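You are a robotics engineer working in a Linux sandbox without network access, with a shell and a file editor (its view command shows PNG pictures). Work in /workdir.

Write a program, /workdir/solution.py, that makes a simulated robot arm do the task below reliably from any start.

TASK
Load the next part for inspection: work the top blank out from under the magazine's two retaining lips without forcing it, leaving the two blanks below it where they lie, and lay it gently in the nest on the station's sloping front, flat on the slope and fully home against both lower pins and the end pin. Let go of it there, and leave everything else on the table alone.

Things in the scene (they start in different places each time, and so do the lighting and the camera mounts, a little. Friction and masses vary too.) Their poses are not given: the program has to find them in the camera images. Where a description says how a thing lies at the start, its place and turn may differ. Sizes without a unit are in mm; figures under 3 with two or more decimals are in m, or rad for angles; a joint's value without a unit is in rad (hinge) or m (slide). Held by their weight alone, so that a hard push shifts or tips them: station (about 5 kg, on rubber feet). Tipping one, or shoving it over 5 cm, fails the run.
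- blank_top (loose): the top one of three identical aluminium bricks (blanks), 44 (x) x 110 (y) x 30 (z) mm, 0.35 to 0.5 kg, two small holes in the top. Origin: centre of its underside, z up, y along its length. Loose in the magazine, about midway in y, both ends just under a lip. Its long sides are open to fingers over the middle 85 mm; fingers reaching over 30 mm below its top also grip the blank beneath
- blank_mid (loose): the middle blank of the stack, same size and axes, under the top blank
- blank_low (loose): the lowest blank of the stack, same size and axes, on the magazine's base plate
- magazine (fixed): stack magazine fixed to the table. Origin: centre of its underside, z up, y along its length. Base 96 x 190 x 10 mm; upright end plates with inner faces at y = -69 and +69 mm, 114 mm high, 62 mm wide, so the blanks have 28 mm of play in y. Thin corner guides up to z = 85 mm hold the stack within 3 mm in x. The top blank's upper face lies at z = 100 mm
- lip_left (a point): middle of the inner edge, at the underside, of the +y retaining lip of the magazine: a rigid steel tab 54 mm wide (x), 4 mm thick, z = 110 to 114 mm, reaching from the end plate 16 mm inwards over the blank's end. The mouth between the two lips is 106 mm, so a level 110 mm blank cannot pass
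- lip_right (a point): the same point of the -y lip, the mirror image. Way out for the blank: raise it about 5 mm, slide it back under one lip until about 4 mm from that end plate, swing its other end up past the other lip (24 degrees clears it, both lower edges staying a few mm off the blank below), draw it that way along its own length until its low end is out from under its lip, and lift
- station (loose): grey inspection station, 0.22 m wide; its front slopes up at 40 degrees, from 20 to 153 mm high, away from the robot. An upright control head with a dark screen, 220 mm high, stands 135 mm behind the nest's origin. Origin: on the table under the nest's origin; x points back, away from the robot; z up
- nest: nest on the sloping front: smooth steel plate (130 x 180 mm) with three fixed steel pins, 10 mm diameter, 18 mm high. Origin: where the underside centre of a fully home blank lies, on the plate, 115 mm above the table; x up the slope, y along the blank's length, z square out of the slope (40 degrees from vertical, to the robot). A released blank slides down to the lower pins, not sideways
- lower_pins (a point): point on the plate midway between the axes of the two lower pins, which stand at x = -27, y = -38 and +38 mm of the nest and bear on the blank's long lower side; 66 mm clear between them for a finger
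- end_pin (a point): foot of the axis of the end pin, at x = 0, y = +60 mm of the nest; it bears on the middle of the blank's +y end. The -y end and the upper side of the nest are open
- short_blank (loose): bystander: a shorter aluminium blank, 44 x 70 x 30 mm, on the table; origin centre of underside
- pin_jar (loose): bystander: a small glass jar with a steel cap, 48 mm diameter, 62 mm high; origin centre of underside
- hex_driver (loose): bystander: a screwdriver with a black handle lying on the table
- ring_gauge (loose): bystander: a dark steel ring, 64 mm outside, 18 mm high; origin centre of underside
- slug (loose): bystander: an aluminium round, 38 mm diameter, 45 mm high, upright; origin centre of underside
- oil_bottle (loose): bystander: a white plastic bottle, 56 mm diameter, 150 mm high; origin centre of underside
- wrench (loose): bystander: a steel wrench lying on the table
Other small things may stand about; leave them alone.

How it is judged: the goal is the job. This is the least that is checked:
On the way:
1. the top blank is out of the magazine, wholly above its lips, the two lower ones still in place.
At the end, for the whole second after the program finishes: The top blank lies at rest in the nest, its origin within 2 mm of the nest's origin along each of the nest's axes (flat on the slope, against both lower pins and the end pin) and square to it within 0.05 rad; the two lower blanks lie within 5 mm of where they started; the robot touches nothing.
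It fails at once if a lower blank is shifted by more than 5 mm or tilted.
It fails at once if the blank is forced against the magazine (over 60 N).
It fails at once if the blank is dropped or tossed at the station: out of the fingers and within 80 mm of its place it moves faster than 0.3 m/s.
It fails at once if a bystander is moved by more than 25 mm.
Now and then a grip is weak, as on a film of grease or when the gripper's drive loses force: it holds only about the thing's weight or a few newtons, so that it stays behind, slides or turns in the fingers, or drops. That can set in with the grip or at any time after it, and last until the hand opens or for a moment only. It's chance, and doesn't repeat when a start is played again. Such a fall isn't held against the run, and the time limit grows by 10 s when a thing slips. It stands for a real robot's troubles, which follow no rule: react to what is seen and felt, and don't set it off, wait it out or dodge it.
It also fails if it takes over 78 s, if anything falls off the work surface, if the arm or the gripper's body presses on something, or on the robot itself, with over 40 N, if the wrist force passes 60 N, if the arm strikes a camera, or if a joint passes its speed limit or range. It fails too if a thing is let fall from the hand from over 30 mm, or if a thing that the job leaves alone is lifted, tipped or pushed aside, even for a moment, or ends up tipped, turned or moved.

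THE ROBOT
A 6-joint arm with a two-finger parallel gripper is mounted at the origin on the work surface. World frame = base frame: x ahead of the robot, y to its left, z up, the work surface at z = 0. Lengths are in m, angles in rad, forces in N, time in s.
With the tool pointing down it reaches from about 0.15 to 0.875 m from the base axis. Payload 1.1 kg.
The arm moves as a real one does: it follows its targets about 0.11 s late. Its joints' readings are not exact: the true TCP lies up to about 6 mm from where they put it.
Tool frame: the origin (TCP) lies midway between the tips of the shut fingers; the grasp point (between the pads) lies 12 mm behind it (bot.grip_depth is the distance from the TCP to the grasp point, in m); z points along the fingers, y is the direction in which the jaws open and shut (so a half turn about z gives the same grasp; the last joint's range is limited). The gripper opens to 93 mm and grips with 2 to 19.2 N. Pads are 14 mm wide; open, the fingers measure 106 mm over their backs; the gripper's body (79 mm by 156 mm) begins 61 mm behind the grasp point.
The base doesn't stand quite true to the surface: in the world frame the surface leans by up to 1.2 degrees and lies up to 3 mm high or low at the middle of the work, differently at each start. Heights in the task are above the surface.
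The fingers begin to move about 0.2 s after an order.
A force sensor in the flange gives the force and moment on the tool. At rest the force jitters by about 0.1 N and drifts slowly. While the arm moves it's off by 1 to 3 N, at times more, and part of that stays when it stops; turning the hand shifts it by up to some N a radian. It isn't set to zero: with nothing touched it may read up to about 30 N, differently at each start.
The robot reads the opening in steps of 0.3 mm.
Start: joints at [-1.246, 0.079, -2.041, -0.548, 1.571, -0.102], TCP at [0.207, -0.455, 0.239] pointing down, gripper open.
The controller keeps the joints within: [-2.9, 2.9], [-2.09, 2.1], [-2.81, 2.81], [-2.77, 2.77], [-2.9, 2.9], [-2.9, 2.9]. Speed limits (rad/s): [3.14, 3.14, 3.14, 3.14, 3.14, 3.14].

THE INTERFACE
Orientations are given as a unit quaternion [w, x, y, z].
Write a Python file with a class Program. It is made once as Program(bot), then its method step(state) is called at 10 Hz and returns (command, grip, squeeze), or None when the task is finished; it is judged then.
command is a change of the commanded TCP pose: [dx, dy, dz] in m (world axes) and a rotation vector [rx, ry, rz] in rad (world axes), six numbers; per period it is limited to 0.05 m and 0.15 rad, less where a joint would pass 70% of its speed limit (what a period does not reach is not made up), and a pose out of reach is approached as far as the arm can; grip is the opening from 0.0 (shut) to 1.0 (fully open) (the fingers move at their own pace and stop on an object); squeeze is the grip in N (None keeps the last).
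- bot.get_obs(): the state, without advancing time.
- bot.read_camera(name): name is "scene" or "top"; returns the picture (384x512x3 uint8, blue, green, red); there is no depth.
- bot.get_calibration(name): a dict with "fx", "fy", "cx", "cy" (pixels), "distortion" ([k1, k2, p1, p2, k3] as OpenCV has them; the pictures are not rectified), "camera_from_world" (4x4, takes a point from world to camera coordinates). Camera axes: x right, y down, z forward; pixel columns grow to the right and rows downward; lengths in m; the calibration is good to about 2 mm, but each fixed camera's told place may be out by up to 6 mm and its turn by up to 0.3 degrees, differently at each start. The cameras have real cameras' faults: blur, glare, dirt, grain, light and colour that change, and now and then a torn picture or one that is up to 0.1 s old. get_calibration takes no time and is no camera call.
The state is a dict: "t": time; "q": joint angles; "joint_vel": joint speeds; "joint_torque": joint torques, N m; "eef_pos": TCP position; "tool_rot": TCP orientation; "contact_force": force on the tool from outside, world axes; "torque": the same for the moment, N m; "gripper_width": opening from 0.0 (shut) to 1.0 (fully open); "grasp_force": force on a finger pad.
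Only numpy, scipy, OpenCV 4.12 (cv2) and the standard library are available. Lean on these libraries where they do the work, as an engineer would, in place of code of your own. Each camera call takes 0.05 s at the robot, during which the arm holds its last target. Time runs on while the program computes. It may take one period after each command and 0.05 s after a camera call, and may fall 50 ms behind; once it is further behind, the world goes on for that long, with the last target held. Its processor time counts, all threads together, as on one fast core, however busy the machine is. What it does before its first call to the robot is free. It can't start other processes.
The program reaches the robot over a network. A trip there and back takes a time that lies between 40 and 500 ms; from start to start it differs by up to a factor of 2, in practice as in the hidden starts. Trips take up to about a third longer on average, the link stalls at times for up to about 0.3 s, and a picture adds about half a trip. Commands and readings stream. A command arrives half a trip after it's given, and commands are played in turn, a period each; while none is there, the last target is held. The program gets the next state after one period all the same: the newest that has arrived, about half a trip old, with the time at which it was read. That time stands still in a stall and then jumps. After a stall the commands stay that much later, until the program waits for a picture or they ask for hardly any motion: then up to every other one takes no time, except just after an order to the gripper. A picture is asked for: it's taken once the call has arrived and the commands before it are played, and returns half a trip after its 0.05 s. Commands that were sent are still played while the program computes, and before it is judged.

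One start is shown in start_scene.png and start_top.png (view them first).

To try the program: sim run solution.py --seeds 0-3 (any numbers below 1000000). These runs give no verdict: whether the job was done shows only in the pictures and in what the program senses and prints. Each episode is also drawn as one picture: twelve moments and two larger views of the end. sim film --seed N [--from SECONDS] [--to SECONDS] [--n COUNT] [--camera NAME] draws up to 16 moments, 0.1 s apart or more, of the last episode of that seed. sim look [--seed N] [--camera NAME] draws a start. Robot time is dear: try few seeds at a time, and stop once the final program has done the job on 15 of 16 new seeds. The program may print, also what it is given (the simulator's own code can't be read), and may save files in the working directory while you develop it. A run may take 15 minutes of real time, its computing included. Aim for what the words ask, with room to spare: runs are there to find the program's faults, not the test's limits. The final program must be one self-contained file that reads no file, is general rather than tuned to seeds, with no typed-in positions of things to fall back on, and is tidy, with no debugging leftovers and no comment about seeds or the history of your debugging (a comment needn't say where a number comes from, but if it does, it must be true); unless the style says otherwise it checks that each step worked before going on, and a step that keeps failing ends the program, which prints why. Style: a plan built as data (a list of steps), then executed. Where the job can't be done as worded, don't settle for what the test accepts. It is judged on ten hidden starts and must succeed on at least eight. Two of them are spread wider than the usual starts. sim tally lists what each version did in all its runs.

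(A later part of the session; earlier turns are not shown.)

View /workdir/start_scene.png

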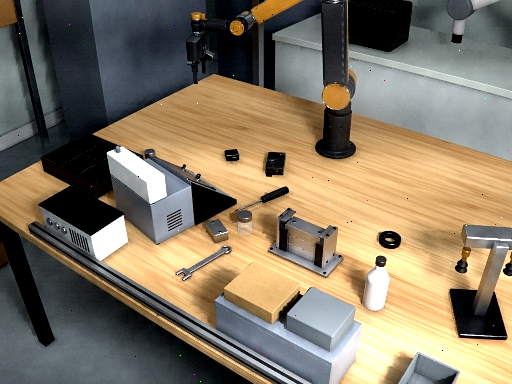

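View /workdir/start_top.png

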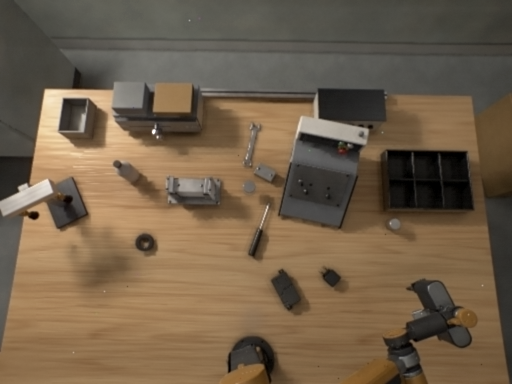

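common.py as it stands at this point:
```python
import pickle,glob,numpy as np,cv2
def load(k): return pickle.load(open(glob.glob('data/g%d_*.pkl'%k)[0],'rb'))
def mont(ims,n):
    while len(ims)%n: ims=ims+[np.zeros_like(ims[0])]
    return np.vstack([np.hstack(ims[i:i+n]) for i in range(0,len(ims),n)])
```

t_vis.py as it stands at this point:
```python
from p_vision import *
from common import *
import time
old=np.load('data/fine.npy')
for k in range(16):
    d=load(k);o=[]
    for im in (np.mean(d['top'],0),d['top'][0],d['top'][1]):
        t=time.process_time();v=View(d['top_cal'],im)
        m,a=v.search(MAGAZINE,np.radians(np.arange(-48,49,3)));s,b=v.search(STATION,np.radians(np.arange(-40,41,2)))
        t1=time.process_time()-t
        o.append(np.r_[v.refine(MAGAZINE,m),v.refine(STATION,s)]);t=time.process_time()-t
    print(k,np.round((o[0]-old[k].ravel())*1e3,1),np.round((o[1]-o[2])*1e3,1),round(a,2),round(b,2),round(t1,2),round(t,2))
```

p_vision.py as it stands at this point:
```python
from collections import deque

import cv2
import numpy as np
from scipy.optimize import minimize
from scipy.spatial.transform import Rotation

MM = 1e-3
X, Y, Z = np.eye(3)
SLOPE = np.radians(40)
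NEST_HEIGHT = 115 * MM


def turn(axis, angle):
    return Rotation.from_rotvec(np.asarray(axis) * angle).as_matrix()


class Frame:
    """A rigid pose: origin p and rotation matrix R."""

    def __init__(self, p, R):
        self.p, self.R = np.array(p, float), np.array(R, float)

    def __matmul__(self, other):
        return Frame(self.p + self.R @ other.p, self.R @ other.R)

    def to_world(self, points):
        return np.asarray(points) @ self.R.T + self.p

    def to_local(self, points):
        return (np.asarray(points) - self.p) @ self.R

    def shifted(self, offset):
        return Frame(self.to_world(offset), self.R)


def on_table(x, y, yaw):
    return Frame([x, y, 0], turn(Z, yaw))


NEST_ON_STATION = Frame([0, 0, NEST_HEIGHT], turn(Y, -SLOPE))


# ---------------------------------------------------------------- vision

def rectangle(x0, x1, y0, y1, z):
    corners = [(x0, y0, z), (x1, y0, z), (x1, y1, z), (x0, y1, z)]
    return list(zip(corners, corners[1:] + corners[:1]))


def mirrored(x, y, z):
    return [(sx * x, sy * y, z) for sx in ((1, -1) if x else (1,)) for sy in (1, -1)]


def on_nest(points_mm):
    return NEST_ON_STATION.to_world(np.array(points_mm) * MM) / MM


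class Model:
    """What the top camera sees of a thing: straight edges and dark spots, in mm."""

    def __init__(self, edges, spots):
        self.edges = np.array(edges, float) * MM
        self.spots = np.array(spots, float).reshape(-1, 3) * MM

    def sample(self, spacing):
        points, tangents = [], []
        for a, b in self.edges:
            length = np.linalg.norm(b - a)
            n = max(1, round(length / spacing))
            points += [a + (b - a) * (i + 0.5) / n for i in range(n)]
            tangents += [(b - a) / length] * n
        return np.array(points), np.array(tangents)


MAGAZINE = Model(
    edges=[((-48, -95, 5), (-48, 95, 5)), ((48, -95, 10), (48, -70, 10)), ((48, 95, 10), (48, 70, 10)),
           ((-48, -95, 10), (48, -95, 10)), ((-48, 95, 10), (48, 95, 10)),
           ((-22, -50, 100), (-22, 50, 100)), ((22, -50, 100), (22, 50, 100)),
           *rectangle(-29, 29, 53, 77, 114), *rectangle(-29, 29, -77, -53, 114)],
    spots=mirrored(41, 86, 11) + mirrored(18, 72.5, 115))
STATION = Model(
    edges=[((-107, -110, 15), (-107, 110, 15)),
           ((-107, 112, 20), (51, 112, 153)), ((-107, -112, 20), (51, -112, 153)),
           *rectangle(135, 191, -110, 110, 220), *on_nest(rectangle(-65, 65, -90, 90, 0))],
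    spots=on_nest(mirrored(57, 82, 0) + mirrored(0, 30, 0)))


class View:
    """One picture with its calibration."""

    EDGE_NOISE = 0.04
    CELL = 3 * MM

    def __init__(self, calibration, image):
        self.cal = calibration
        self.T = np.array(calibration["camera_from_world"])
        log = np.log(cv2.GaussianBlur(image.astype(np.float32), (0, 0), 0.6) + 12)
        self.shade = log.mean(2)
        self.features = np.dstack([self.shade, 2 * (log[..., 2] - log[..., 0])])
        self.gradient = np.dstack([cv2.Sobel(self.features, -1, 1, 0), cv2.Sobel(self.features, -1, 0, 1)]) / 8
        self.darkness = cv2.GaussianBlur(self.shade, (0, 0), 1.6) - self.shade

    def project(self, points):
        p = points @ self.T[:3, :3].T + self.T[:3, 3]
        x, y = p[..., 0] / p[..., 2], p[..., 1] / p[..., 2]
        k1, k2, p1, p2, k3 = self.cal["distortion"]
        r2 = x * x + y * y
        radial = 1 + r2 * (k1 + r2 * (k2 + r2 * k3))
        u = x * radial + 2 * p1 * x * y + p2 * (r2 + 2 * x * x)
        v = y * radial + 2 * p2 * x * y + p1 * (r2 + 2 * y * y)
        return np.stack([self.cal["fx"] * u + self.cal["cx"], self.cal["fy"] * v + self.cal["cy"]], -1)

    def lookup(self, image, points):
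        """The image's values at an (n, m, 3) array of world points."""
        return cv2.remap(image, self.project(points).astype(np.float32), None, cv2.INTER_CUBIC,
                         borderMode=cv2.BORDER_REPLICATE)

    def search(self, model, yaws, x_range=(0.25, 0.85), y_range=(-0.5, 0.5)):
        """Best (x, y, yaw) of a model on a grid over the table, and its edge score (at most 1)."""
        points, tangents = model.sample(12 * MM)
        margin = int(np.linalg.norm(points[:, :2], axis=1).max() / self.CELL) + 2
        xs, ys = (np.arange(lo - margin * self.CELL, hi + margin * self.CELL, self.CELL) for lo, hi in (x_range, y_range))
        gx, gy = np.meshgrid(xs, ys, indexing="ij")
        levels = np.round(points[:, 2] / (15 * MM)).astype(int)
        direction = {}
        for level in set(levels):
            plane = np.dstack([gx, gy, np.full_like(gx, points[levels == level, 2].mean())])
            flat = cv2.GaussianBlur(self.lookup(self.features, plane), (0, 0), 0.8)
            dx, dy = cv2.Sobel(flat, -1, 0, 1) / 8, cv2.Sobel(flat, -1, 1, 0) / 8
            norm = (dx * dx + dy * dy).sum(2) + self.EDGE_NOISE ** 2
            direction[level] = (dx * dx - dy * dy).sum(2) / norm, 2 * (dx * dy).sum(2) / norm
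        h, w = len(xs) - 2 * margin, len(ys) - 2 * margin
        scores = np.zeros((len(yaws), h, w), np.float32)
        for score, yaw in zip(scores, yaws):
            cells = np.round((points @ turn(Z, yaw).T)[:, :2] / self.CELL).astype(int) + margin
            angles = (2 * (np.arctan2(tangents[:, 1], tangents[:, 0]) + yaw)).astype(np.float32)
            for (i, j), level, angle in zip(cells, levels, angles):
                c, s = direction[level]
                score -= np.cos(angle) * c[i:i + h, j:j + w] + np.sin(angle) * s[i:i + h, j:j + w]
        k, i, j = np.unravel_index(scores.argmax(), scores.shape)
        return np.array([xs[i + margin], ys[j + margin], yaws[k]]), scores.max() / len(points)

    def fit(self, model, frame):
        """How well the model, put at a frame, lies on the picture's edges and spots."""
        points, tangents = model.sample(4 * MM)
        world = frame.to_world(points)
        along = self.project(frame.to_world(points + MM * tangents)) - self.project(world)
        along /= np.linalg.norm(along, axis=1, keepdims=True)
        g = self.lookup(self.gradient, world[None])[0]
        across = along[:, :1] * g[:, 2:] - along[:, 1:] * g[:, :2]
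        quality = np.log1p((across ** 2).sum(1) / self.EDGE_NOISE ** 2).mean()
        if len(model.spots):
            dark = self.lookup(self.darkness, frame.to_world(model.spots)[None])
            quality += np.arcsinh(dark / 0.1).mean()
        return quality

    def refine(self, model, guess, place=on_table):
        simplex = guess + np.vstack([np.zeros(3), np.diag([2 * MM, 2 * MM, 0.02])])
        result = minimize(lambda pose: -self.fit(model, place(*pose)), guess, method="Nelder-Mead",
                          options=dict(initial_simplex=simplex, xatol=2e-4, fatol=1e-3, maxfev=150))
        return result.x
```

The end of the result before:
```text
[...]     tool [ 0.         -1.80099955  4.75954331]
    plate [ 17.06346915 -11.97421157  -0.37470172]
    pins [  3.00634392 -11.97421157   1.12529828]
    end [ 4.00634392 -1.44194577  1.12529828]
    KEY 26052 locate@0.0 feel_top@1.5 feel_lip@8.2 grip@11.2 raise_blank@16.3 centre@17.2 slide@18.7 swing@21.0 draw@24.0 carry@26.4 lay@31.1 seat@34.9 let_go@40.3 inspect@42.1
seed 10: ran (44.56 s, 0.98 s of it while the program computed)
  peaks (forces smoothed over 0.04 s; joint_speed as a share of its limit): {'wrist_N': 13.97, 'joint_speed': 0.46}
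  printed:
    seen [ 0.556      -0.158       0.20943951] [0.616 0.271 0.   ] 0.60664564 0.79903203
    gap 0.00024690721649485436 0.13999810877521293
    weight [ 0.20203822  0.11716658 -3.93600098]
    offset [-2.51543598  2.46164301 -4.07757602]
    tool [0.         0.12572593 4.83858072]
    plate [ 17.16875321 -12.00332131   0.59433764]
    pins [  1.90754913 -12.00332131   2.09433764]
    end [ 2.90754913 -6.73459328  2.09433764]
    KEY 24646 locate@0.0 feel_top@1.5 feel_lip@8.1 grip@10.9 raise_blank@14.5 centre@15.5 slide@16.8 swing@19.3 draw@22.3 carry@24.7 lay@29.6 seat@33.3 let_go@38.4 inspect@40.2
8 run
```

```bash
cd /workdir; cat > t_end.py <<'E'
from p_vision import *
from common import *
import sys
BL=Model(rectangle(-22,22,-55,55,30),mirrored(0,40,30))
SC=on_nest(mirrored(57,82,0))*MM
def spots(v,pts,place,g):
    r=minimize(lambda p:-v.lookup(v.darkness,place(*p).to_world(pts)[None]).sum(),g,method='Nelder-Mead',options=dict(initial_simplex=g+np.vstack([np.zeros(3),np.diag([.001,.001,.01])]),xatol=1e-4,fatol=1e-4));return r.x
ims=[]
for f in sorted(glob.glob('data/pics_*.pkl')):
    cal,pics,fr=pickle.load(open(f,'rb'))
    top=[p[3] for p in pics if p[0]=='top']; img=np.mean(top[-2:],0)
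    v=View(cal['top'],img); p,R=fr['station_seen']; g=np.array([p[0],p[1],np.arctan2(R[1,0],R[0,0])])
    g2=spots(v,SC,on_table,g)
    nest=on_table(*g2)@NEST_ON_STATION
    pl=lambda *a:nest@on_table(*a)
    b=v.refine(BL,np.zeros(3),pl); b2=spots(v,BL.spots,pl,b)
    print(f,np.round((g2-g)*1e3,1),np.round(b*1e3,1),np.round(b2*1e3,1),round(v.fit(BL,pl(*b)),2))
    U,V=np.meshgrid(np.arange(75,-75,-.4),np.arange(100,-100,-.4),indexing='ij')
    im=cv2.normalize(v.lookup(img.astype(np.float32),nest.to_world(np.dstack([U,V,0*U+30])*MM)),None,0,255,cv2.NORM_MINMAX).astype(np.uint8)
    for x,y in [(22,55),(22,-55),(-22,55),(-22,-55),(0,40),(0,-40)]: cv2.circle(im,(round((100-y)/.4),round((75-x)/.4)),2,(0,0,255),-1)
    ims.append(im)
cv2.imwrite('a.png',mont(ims,4))
E
python3 t_end.py
```

View /workdir/a.png

```text
data/pics_22679.pkl [0.2 0.8 2.9] [-0.5 -4.6  4.6] [-1.7 -4.5 -4.6] 4.2
data/pics_24646.pkl [0.6 1.2 4.5] [-1.8 -5.  24.6] [-2.6 -4.5  7.6] 3.14
data/pics_26052.pkl [ 1.1  0.8 -1.6] [-1.1 -3.7 22.7] [-3.1 -4.3  9. ] 2.54
data/pics_30112.pkl [0.8 1.5 3.7] [-3.2 -4.7  9.2] [-3.8 -4.5  8. ] 3.3
data/pics_30327.pkl [1.4 2.4 4.5] [-2.4 -4.  -1.5] [-2.2 -3.4 -2.4] 2.88
data/pics_34275.pkl [1.  1.5 6.3] [-3.1 -4.8 17.2] [-3.6 -4.3 16.4] 3.43
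data/pics_38099.pkl [1.3 0.9 0.8] [-2.4 -6.1 -4.9] [-3.  -6.   1.5] 3.13
data/pics_40125.pkl [0.9 1.6 4.2] [-1.1 -6.3  2.6] [-3.3 -5.5  5.9] 3.67
data/pics_48363.pkl [1.2 0.5 2.6] [10.2 -1.6  4.6] [11.2 -1.6 16.7] 2.38
data/pics_51780.pkl [1.2 1.3 5.6] [-3.4 -4.7  5.3] [-2.9 -4.3  4.9] 3.27
data/pics_6489.pkl [1.5 0.9 1.8] [-3.5 -4.2  4.8] [-3.4 -5.3 -3.1] 3.2
```

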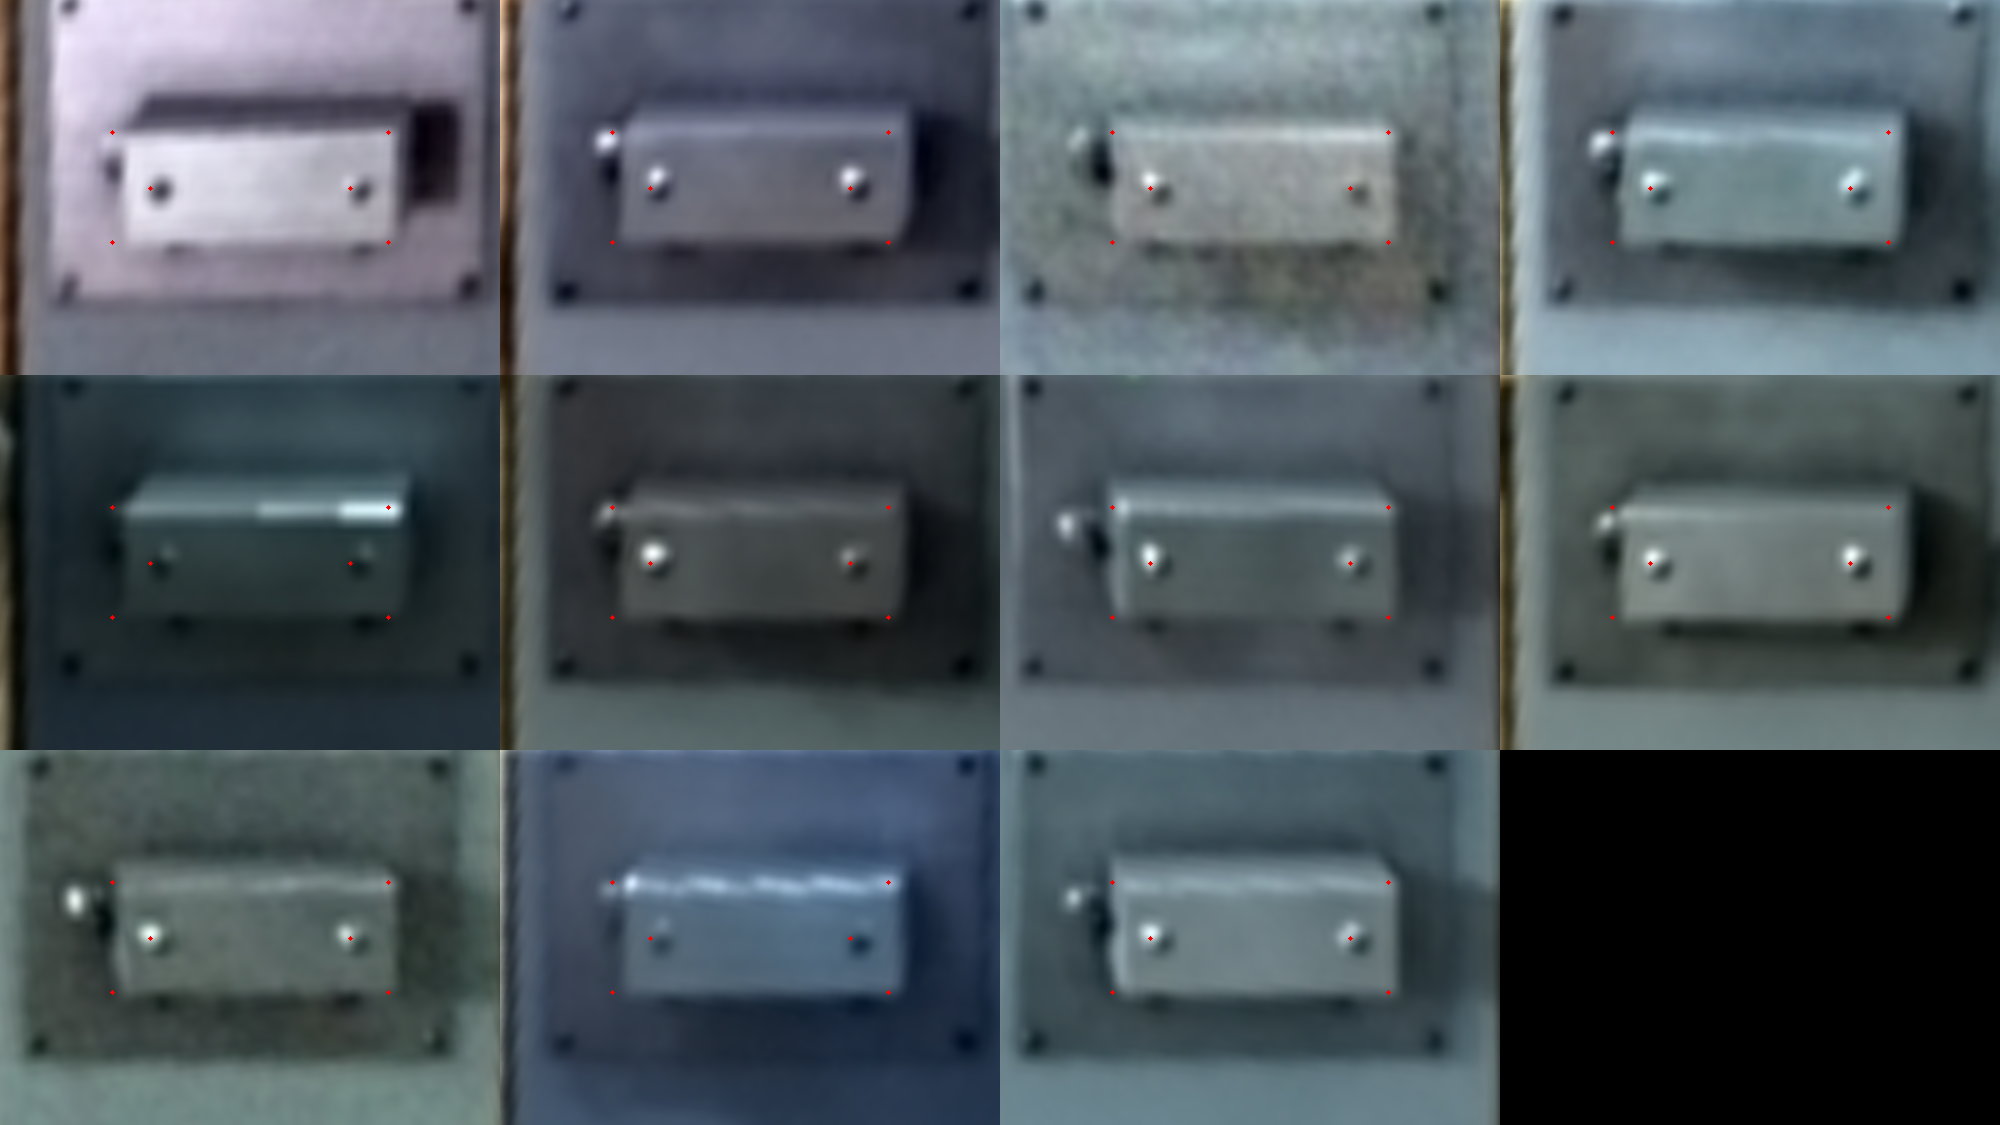

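```bash
cd /workdir; python3 - <<'E'
s=open('p_vision.py').read()
s=s.replace("rectangle(-65, 65, -90, 90, 0)","rectangle(-65, 65, -86, 94, 0)").replace("spots=on_nest(mirrored(57, 82, 0) + mirrored(0, 30, 0))","spots=on_nest([(x, y, 0) for x in (-57, 57) for y in (-78, 86)] + mirrored(0, 30, 0))")
open('p_vision.py','w').write(s)
E
cat > t_end.py <<'E'
from p_vision import *
from common import *
BL=Model(rectangle(-22,22,-55,55,30),[])
A={};ims=[]
for f in sorted(glob.glob('data/pics_*.pkl')):
    cal,pics,fr=pickle.load(open(f,'rb'))
    top=[p[3] for p in pics if p[0]=='top']; img=np.mean(top[-2:],0); im0=np.mean(top[:2],0)
    v0=View(cal['top'],im0);v=View(cal['top'],img); p,R=fr['station_seen']; g0=np.array([p[0],p[1],np.arctan2(R[1,0],R[0,0])])
    g=v0.refine(STATION,g0-[0,.003,0]);g2=v.refine(STATION,g)
    nest=on_table(*g)@NEST_ON_STATION
    pl=lambda *a:nest@on_table(*a)
    b=v.refine(BL,np.zeros(3),pl)
    print(f,np.round((g-g0)*1e3,1),np.round((g2-g)*1e3,1),np.round(b*1e3,1),round(v.fit(BL,pl(*b)),2),round(v0.fit(BL,pl(*b)),2))
    U,V=np.meshgrid(np.arange(70,-70,-.25),np.arange(110,-110,-.25),indexing='ij')
    for key,I,z in (('e',im0,0),('b',img,0),('t',img,30)):
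        w=v.lookup(I.astype(np.float32),nest.to_world(np.dstack([U,V,0*U+z])*MM));A.setdefault((key,p[1]>0),[]).append(w/w.mean())
for k in sorted(A):
    im=cv2.normalize(np.mean(A[k],0),None,0,255,cv2.NORM_MINMAX).astype(np.uint8)
    px=lambda x,y:(round((110-y)*4),round((70-x)*4))
    if k[0]!='e': cv2.rectangle(im,px(22,55),px(-22,-55),(0,0,255))
    if k[0]!='t':
        for x,y in [(-27,38),(-27,-38),(0,60)]: cv2.circle(im,px(x,y),20,(0,0,255),1)
        for x,y in [(0,30),(0,-30),(57,86),(57,-78),(-57,86),(-57,-78)]: cv2.circle(im,px(x,y),2,(0,0,255),-1)
    ims.append(im)
cv2.imwrite('a.png',mont(ims,2))
E
python3 t_end.py
```

View /workdir/a.png

```text
data/pics_22679.pkl [-0.1 -2.6  1.1] [-0.1  0.2 -2.3] [ 1.2 -0.9 16.4] 2.61 0.97
data/pics_24646.pkl [ 0.3 -3.1  6.7] [ 0.1 -0.2  0.1] [-0.5 -1.6 -1.6] 1.75 0.59
data/pics_26052.pkl [-0.2 -2.  -1.1] [-0.4  0.3 -1.4] [  4.1   1.8 -14.5] 2.04 0.55
data/pics_30112.pkl [ 0.4 -3.   5.1] [-0.2  0.4 -1.8] [  3.3  -0.7 -15.1] 2.33 0.39
data/pics_30327.pkl [ 0.  -1.9  4.8] [-0.2  0.2 -1. ] [-1.3 -1.6 -8.1] 1.82 0.56
data/pics_34275.pkl [ 0.8 -3.   6. ] [-0.   0.   0.1] [ 3.9 -0.9  7.1] 2.22 0.43
data/pics_38099.pkl [-0.1 -4.   3.5] [ 0.1 -0.4 -1. ] [-0.7  4.6 -5.3] 2.05 0.77
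data/pics_40125.pkl [ 0.4 -2.6  2.2] [ 0.3  1.  -2.1] [ 2.3 -1.6  7.2] 2.55 0.44
data/pics_48363.pkl [-0.7 -3.4  5.3] [0.1 0.  0.4] [ 4.2  2.2 -6.1] 2.36 0.64
data/pics_51780.pkl [ 0.  -2.5  5.6] [0.2 0.1 0. ] [ 3.6 -1.4  1.7] 2.32 0.19
data/pics_6489.pkl [ 0.5 -3.6  5.3] [ 0.  -0.2  0.5] [ 4.   3.4 -2.3] 2.27 0.44
```

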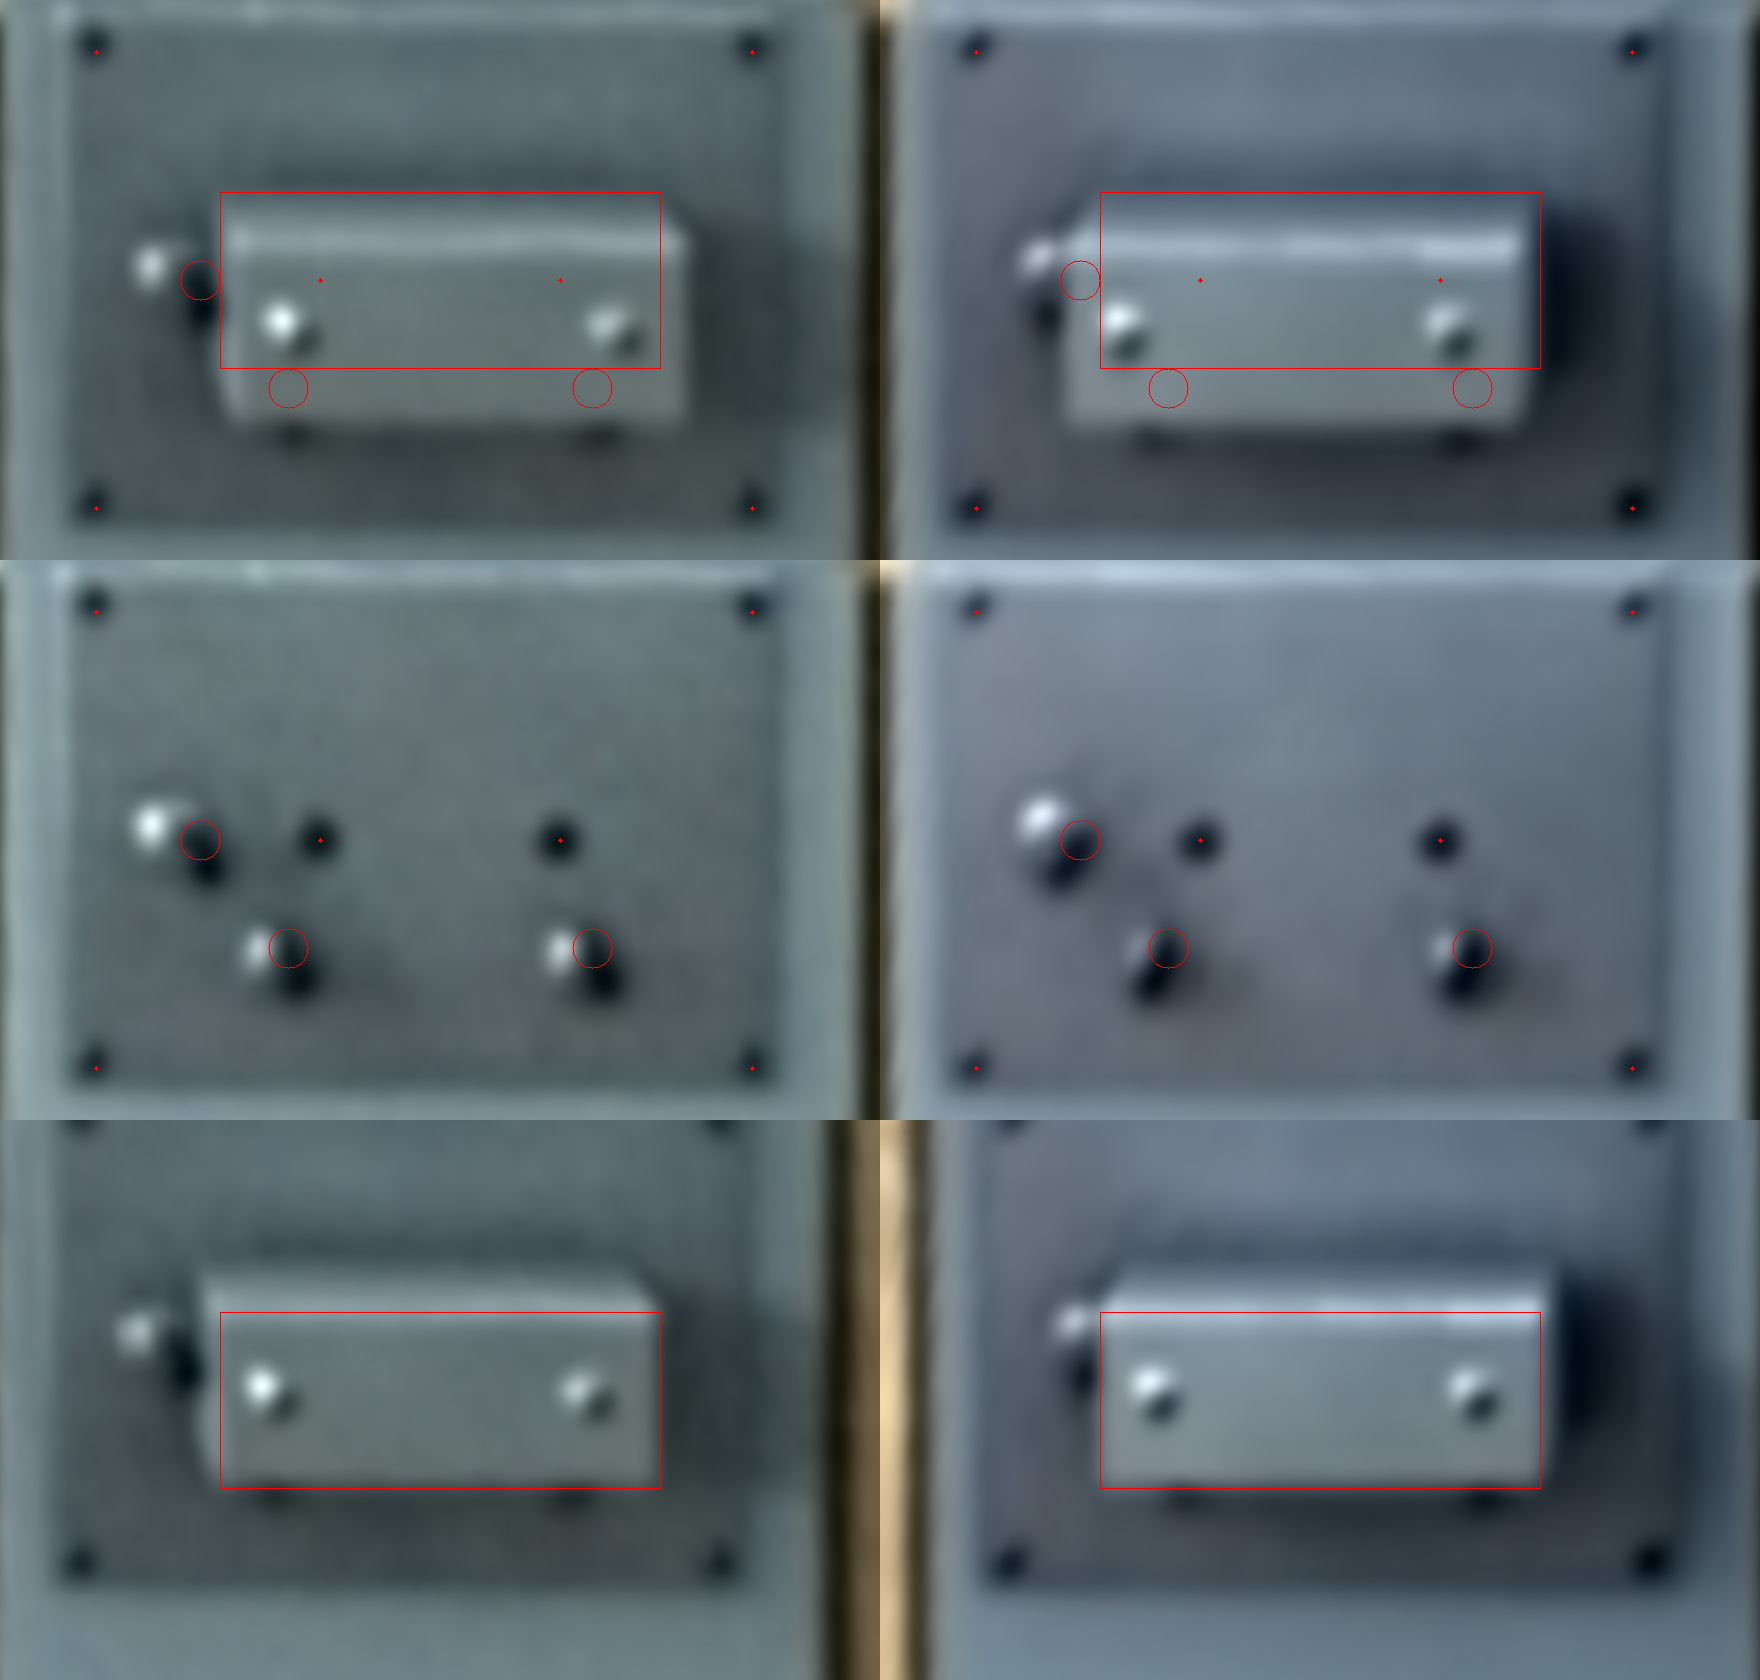

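```bash
cd /workdir; python3 - <<'E'
import pickle,glob,numpy as np
np.set_printoptions(precision=2,suppress=True)
for f in sorted(glob.glob('data/log_*'))[:5]:
    L=pickle.load(open(f,'rb'));Q=np.array([l[1]['q'] for l in L]);g=[l for l in L if l[0]=='grip'][-1]
    print(Q.min(0),Q.max(0),g[1]['q'],np.arctan2(g[3][0,0],-g[3][1,0]).round(2))
E
cat > p_vision.py <<'E'
"""Work the top blank out of the magazine and seat it in the station's nest.

The top camera finds the magazine and the station to about a centimetre. Touches
with the fingers and with the held blank supply the last millimetres. The job is
laid out in PLANS as lists of steps; each step checks its own result and names
the plan to go on with should it fail.
"""
from collections import Counter, deque
from typing import Callable, NamedTuple

import cv2
import numpy as np
from scipy.optimize import brentq, minimize
from scipy.spatial.transform import Rotation

MM = 1e-3
X, Y, Z = np.eye(3)


# ---------------------------------------------------------------- geometry

def turn(axis, angle):
    return Rotation.from_rotvec(np.asarray(axis) * angle).as_matrix()


class Frame:
    """A rigid pose: origin p and rotation matrix R."""

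    def __init__(self, p, R=np.eye(3)):
        self.p, self.R = np.array(p, float), np.array(R, float)

    def __matmul__(self, other):
        return Frame(self.to_world(other.p), self.R @ other.R)

    def to_world(self, points):
        return np.asarray(points) @ self.R.T + self.p

    def to_local(self, points):
        return (np.asarray(points) - self.p) @ self.R

    def shifted(self, offset):
        """Moved along its own axes."""
        return Frame(self.to_world(offset), self.R)

    def moved(self, offset):
        """Moved along the world's axes."""
        return Frame(self.p + offset, self.R)


def planar(x, y, yaw):
    return Frame([x, y, 0], turn(Z, yaw))


def rotation_between(a, b):
    return Rotation.from_matrix(b.R @ a.R.T).as_rotvec()


def blend(a, b, u):
    return Frame(a.p + u * (b.p - a.p), turn(rotation_between(a, b), u) @ a.R)


TABLE = Frame([0, 0, 0])
NEST_ON_STATION = Frame([0, 0, 115 * MM], turn(Y, -np.radians(40)))
BLANK_WIDTH, BLANK_LENGTH, BLANK_HEIGHT = 44 * MM, 110 * MM, 30 * MM
BED = 70 * MM                   # the middle blank's upper face, on which the top blank lies
STACK_TOP = BED + BLANK_HEIGHT
LIP_EDGE, LIP_UNDERSIDE, LIP_TOP = 53 * MM, 110 * MM, 114 * MM
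END_PLATE = 69 * MM
GUIDE_PLAY = 2.7 * MM


# ---------------------------------------------------------------- vision

def rectangle(x0, x1, y0, y1, z):
    corners = [(x0, y0, z), (x1, y0, z), (x1, y1, z), (x0, y1, z)]
    return list(zip(corners, corners[1:] + corners[:1]))


def grid(xs, ys, z):
    return [(x, y, z) for x in xs for y in ys]


def on_nest(points_mm):
    return NEST_ON_STATION.to_world(np.array(points_mm) * MM) / MM


class Model:
    """What the top camera sees of a thing: straight edges and dark spots, given in mm."""

    def __init__(self, edges, spots=()):
        self.spots = np.array(spots, float).reshape(-1, 3) * MM
        points, tangents = [], []
        for a, b in np.array(edges, float) * MM:
            length = np.linalg.norm(b - a)
            n = max(1, round(length / (4 * MM)))
            points += [a + (b - a) * (i + 0.5) / n for i in range(n)]
            tangents += [(b - a) / length] * n
        self.points, self.tangents = np.array(points), np.array(tangents)


MAGAZINE = Model(
    edges=[((-48, -95, 5), (-48, 95, 5)), ((48, -95, 10), (48, -70, 10)), ((48, 95, 10), (48, 70, 10)),
           ((-48, -95, 10), (48, -95, 10)), ((-48, 95, 10), (48, 95, 10)),
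           ((-22, -50, 100), (-22, 50, 100)), ((22, -50, 100), (22, 50, 100)),
           *rectangle(-29, 29, 53, 77, 114), *rectangle(-29, 29, -77, -53, 114)],
    spots=grid((-41, 41), (-86, 86), 11) + grid((-18, 18), (-72.5, 72.5), 115))
STATION = Model(
    edges=[((-107, -110, 15), (-107, 110, 15)),
           ((-107, 112, 20), (51, 112, 153)), ((-107, -112, 20), (51, -112, 153)),
           *rectangle(135, 191, -110, 110, 220), *on_nest(rectangle(-65, 65, -86, 94, 0))],
    spots=on_nest(grid((-57, 57), (-78, 86), 0) + grid((0,), (-30, 30), 0)))


def blank_model(eye):
    """The edges of a blank that can be seen from a point given in the blank's frame."""
    edges = rectangle(-22, 22, -55, 55, 30)
    for (x0, y0, _), (x1, y1, _) in list(edges):
        middle = np.array([x0 + x1, y0 + y1]) / 2 * MM
        if (eye[:2] - middle) @ middle > 0:
            edges.append(((x0, y0, 0), (x1, y1, 0)))
    return Model(edges)


class View:
    """One picture with its calibration."""

    EDGE_NOISE = 0.04
    CELL = 3 * MM

    def __init__(self, calibration, image):
        self.cal = calibration
        self.T = np.array(calibration["camera_from_world"])
        self.eye = np.linalg.inv(self.T)[:3, 3]
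        log = np.log(cv2.GaussianBlur(image.astype(np.float32), (0, 0), 0.6) + 12)
        shade = log.mean(2)
        self.features = np.dstack([shade, 2 * (log[..., 2] - log[..., 0])])
        self.gradient = np.dstack([cv2.Sobel(self.features, -1, 1, 0), cv2.Sobel(self.features, -1, 0, 1)]) / 8
        self.darkness = cv2.GaussianBlur(shade, (0, 0), 1.6) - shade

    def project(self, points):
        p = points @ self.T[:3, :3].T + self.T[:3, 3]
        x, y = p[..., 0] / p[..., 2], p[..., 1] / p[..., 2]
        k1, k2, p1, p2, k3 = self.cal["distortion"]
        r2 = x * x + y * y
        radial = 1 + r2 * (k1 + r2 * (k2 + r2 * k3))
        u = x * radial + 2 * p1 * x * y + p2 * (r2 + 2 * x * x)
        v = y * radial + 2 * p2 * x * y + p1 * (r2 + 2 * y * y)
        return np.stack([self.cal["fx"] * u + self.cal["cx"], self.cal["fy"] * v + self.cal["cy"]], -1)

    def lookup(self, image, points):
        """The image's values at an (n, m, 3) array of world points."""
        return cv2.remap(image, self.project(points).astype(np.float32), None, cv2.INTER_CUBIC,
                         borderMode=cv2.BORDER_REPLICATE)

    def scan(self, model, plane, xs, ys, yaws):
        """Edge agreement, at most 1, of a model at every (yaw, x, y) on a plane; xs and ys are CELL apart."""
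        points, tangents = model.points[1::3], model.tangents[1::3]
        margin = int(np.linalg.norm(points[:, :2], axis=1).max() / self.CELL) + 2
        gx, gy = np.meshgrid(*(v[0] + self.CELL * np.arange(-margin, len(v) + margin) for v in (xs, ys)), indexing="ij")
        levels = np.round(points[:, 2] / (15 * MM)).astype(int)
        direction = {}
        for level in set(levels):
            layer = plane.to_world(np.dstack([gx, gy, np.full_like(gx, points[levels == level, 2].mean())]))
            flat = cv2.GaussianBlur(self.lookup(self.features, layer), (0, 0), 0.8)
            dx, dy = cv2.Sobel(flat, -1, 0, 1) / 8, cv2.Sobel(flat, -1, 1, 0) / 8
            norm = (dx * dx + dy * dy).sum(2) + self.EDGE_NOISE ** 2
            direction[level] = (dx * dx - dy * dy).sum(2) / norm, 2 * (dx * dy).sum(2) / norm
        scores = np.zeros((len(yaws), len(xs), len(ys)), np.float32)
        for score, yaw in zip(scores, yaws):
            cells = np.round((points @ turn(Z, yaw).T)[:, :2] / self.CELL).astype(int) + margin
            angles = (2 * (np.arctan2(tangents[:, 1], tangents[:, 0]) + yaw)).astype(np.float32)
            for (i, j), level, angle in zip(cells, levels, angles):
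                window = np.s_[i:i + len(xs), j:j + len(ys)]
                score -= np.cos(angle) * direction[level][0][window] + np.sin(angle) * direction[level][1][window]
        return scores / len(points)

    def fit(self, model, frame):
        """How well the model, put at a frame, lies on the picture's edges and spots."""
        world = frame.to_world(model.points)
        along = self.project(frame.to_world(model.points + MM * model.tangents)) - self.project(world)
        along /= np.linalg.norm(along, axis=1, keepdims=True)
        g = self.lookup(self.gradient, world[None])[0]
        across = along[:, :1] * g[:, 2:] - along[:, 1:] * g[:, :2]
        quality = np.log1p((across ** 2).sum(1) / self.EDGE_NOISE ** 2).mean()
        if len(model.spots):
            quality += np.arcsinh(self.lookup(self.darkness, frame.to_world(model.spots)[None]) / 0.1).mean()
        return quality

    def refine(self, model, plane, pose):
        """The (x, y, yaw) on a plane, near a given one, at which the model fits best."""
        simplex = pose + np.vstack([np.zeros(3), np.diag([2 * MM, 2 * MM, 0.02])])
        return minimize(lambda p: -self.fit(model, plane @ planar(*p)), pose, method="Nelder-Mead",
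                        options=dict(initial_simplex=simplex, xatol=2e-4, fatol=1e-3, maxfev=150)).x

    def find(self, model, plane, x_range, y_range, yaw_limit, candidates=1, before=None):
        """Best (x, y, yaw) of a model on a plane, and its score. What a view from before shows too is discounted."""
        xs, ys = np.arange(*x_range, self.CELL), np.arange(*y_range, self.CELL)
        yaws = np.arange(-yaw_limit, yaw_limit, 0.045)
        scores = self.scan(model, plane, xs, ys, yaws)
        if before:
            scores -= before.scan(model, plane, xs, ys, yaws).clip(0)
        found = []
        for _ in range(candidates):
            k, i, j = np.unravel_index(scores.argmax(), scores.shape)
            found.append((self.refine(model, plane, np.array([xs[i], ys[j], yaws[k]])), scores[k, i, j]))
            scores[:, max(0, i - 4):i + 5, max(0, j - 4):j + 5] = -1
        return max(found, key=lambda f: self.fit(model, plane @ planar(*f[0])))
E
cat > t_vis.py <<'E'
from p_vision import *
from common import *
import time
old=np.load('data/fine.npy')
for k in range(16):
    d=load(k)
    t=time.process_time();v=View(d['top_cal'],d['top'][0])
    m,a=v.find(MAGAZINE,TABLE,(.25,.85),(-.5,.5),.85,3);s,b=v.find(STATION,TABLE,(.25,.85),(-.5,.5),.7)
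    print(k,np.round((np.r_[m,s]-old[k].ravel())*1e3,1),round(a,2),round(b,2),round(v.fit(MAGAZINE,planar(*m)),2),round(time.process_time()-t,2))
for f in sorted(glob.glob('data/pics_*.pkl')):
    cal,pics,fr=pickle.load(open(f,'rb'))
    top=[p[3] for p in pics if p[0]=='top']; img=np.mean(top[-2:],0); im0=np.mean(top[:2],0)
    v0=View(cal['top'],im0);v=View(cal['top'],img); p,R=fr['station_seen']; g0=np.array([p[0],p[1],np.arctan2(R[1,0],R[0,0])])
    nest=planar(*v0.refine(STATION,TABLE,g0-[0,.003,0]))@NEST_ON_STATION
    B=blank_model(nest.to_local(v.eye))
    b,sc=v.find(B,nest,(-.015,.03),(-.04,.012),.6,1,v0)
    e,sc0=v0.find(B,nest,(-.015,.03),(-.04,.012),.6,1,v)
    print(f,np.round(b*1e3,1),round(sc,2),round(sc0,2),np.round(v.refine(B,nest,np.zeros(3))*1e3,1),p[1]>0)
E
python3 t_vis.py
```

```text
[-1.25 -0.31 -2.46 -1.95  1.29 -0.1 ] [ 0.43  0.72 -1.59 -0.29  1.92  1.93] [-0.25  0.65 -1.78 -0.86  1.57  1.02] 0.3
[-1.25 -0.31 -2.4  -1.83  1.3  -0.1 ] [ 0.44  0.78 -1.7  -0.31  1.91  1.91] [-0.36  0.56 -1.96 -0.95  1.57  1.01] 0.2
[-1.25 -0.31 -2.46 -1.92  1.13 -0.1 ] [ 0.34  0.72 -1.82 -0.28  1.89  1.91] [ 0.19  0.57 -1.94 -0.95  1.57  1.51] 0.26
[-1.25 -0.31 -2.48 -2.04  1.45 -0.1 ] [ 0.34  0.73 -1.82 -0.31  1.89  1.72] [-0.39  0.54 -2.01 -0.99  1.57  0.96] 0.23
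[-1.25 -0.31 -2.42 -1.85  1.25 -0.1 ] [ 0.47  0.77 -1.42 -0.23  1.91  1.98] [-0.29  0.73 -1.63 -0.79  1.57  1.01] 0.27
0 [  0.4  -0.1 -12.6   0.2  -5.1   3.5] 0.46 0.77 2.66 1.29
1 [ 1.8 -5.7 -6.2 -0.5 -3.8  9.9] 0.66 0.79 4.05 1.23
2 [ 0.2 -0.4  3.4  0.5  0.6  0.9] 0.61 0.71 3.54 1.26
3 [-0.7 -1.1  3.5 -1.4 -4.5 10. ] 0.58 0.79 3.95 1.28
4 [-0.2  1.3 -5.7 -0.6 -3.8 11.3] 0.6 0.82 3.72 1.15
5 [ 0.1 -0.9  3.5 -0.3 -4.3  2.5] 0.59 0.73 3.88 1.12
6 [-0.7 -0.3 -3.3 -1.4  0.1  0.1] 0.58 0.7 3.47 1.17
7 [  0.2  -0.8 -12.8  -0.5  -3.    7.3] 0.59 0.77 3.81 1.08
8 [ 0.2 -0.2 -6.  -1.3 -3.5  6.9] 0.43 0.77 3.98 1.1
9 [ 1.8 -1.8 -2.7  0.5 -2.8 -5.6] 0.43 0.66 3.48 1.12
10 [-0.7 -1.5  2.5 -1.1 -3.9 -2.1] 0.46 0.67 2.96 1.15
11 [-1.2 -1.2  3.7 -3.  -4.4  6.5] 0.61 0.61 3.95 0.95
12 [ 0.4 -5.   7.5 -0.6 -4.  14.8] 0.48 0.8 3.67 1.04
13 [ 0.1 -1.9  8.4 -0.7 -0.8  5.7] 0.61 0.74 3.61 1.01
14 [ 0.7 -0.2  2.4 -0.5 -1.8  7.6] 0.54 0.73 3.71 0.92
15 [-0.8 -1.4 -1.1  0.3 -2.2  9.9] 0.49 0.73 3.73 0.97
data/pics_22679.pkl [ 0.4 -0.3 10.2] 0.76 0.1 [ 0.5 -0.3  7.4] True
data/pics_24646.pkl [-2.1 -0.8 10.8] 0.58 0.16 [-2.1 -0.8  8.9] True
data/pics_26052.pkl [4.  0.9 0.7] 0.55 0.15 [ 4.2  0.9 -5. ] False
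data/pics_30112.pkl [  2.6  -0.  -63.4] 0.61 0.15 [-2.4  0.1  1.6] True
data/pics_30327.pkl [ -2.8   0.5 -44.9] 0.57 0.08 [ -2.8   0.3 -39.7] True
data/pics_34275.pkl [-2.2  0.2 13.1] 0.62 0.13 [-2.2  0.3  7.6] True
data/pics_38099.pkl [ -1.3   3.6 -12.7] 0.61 0.12 [ -1.1   3.6 -11.6] False
data/pics_40125.pkl [ 0.4 -0.6  0.4] 0.69 0.15 [ 0.4 -0.7  2. ] True
data/pics_48363.pkl [ 1.2  1.7 58.3] 0.62 0.15 [-2.   1.7 -8.8] False
data/pics_51780.pkl [-3.1 -0.4  5.1] 0.61 0.07 [ 3.6 -0.5  1.8] True
data/pics_6489.pkl [-1.8  2.3 -0.7] 0.67 0.14 [-1.7  2.3 -1.3] False
```

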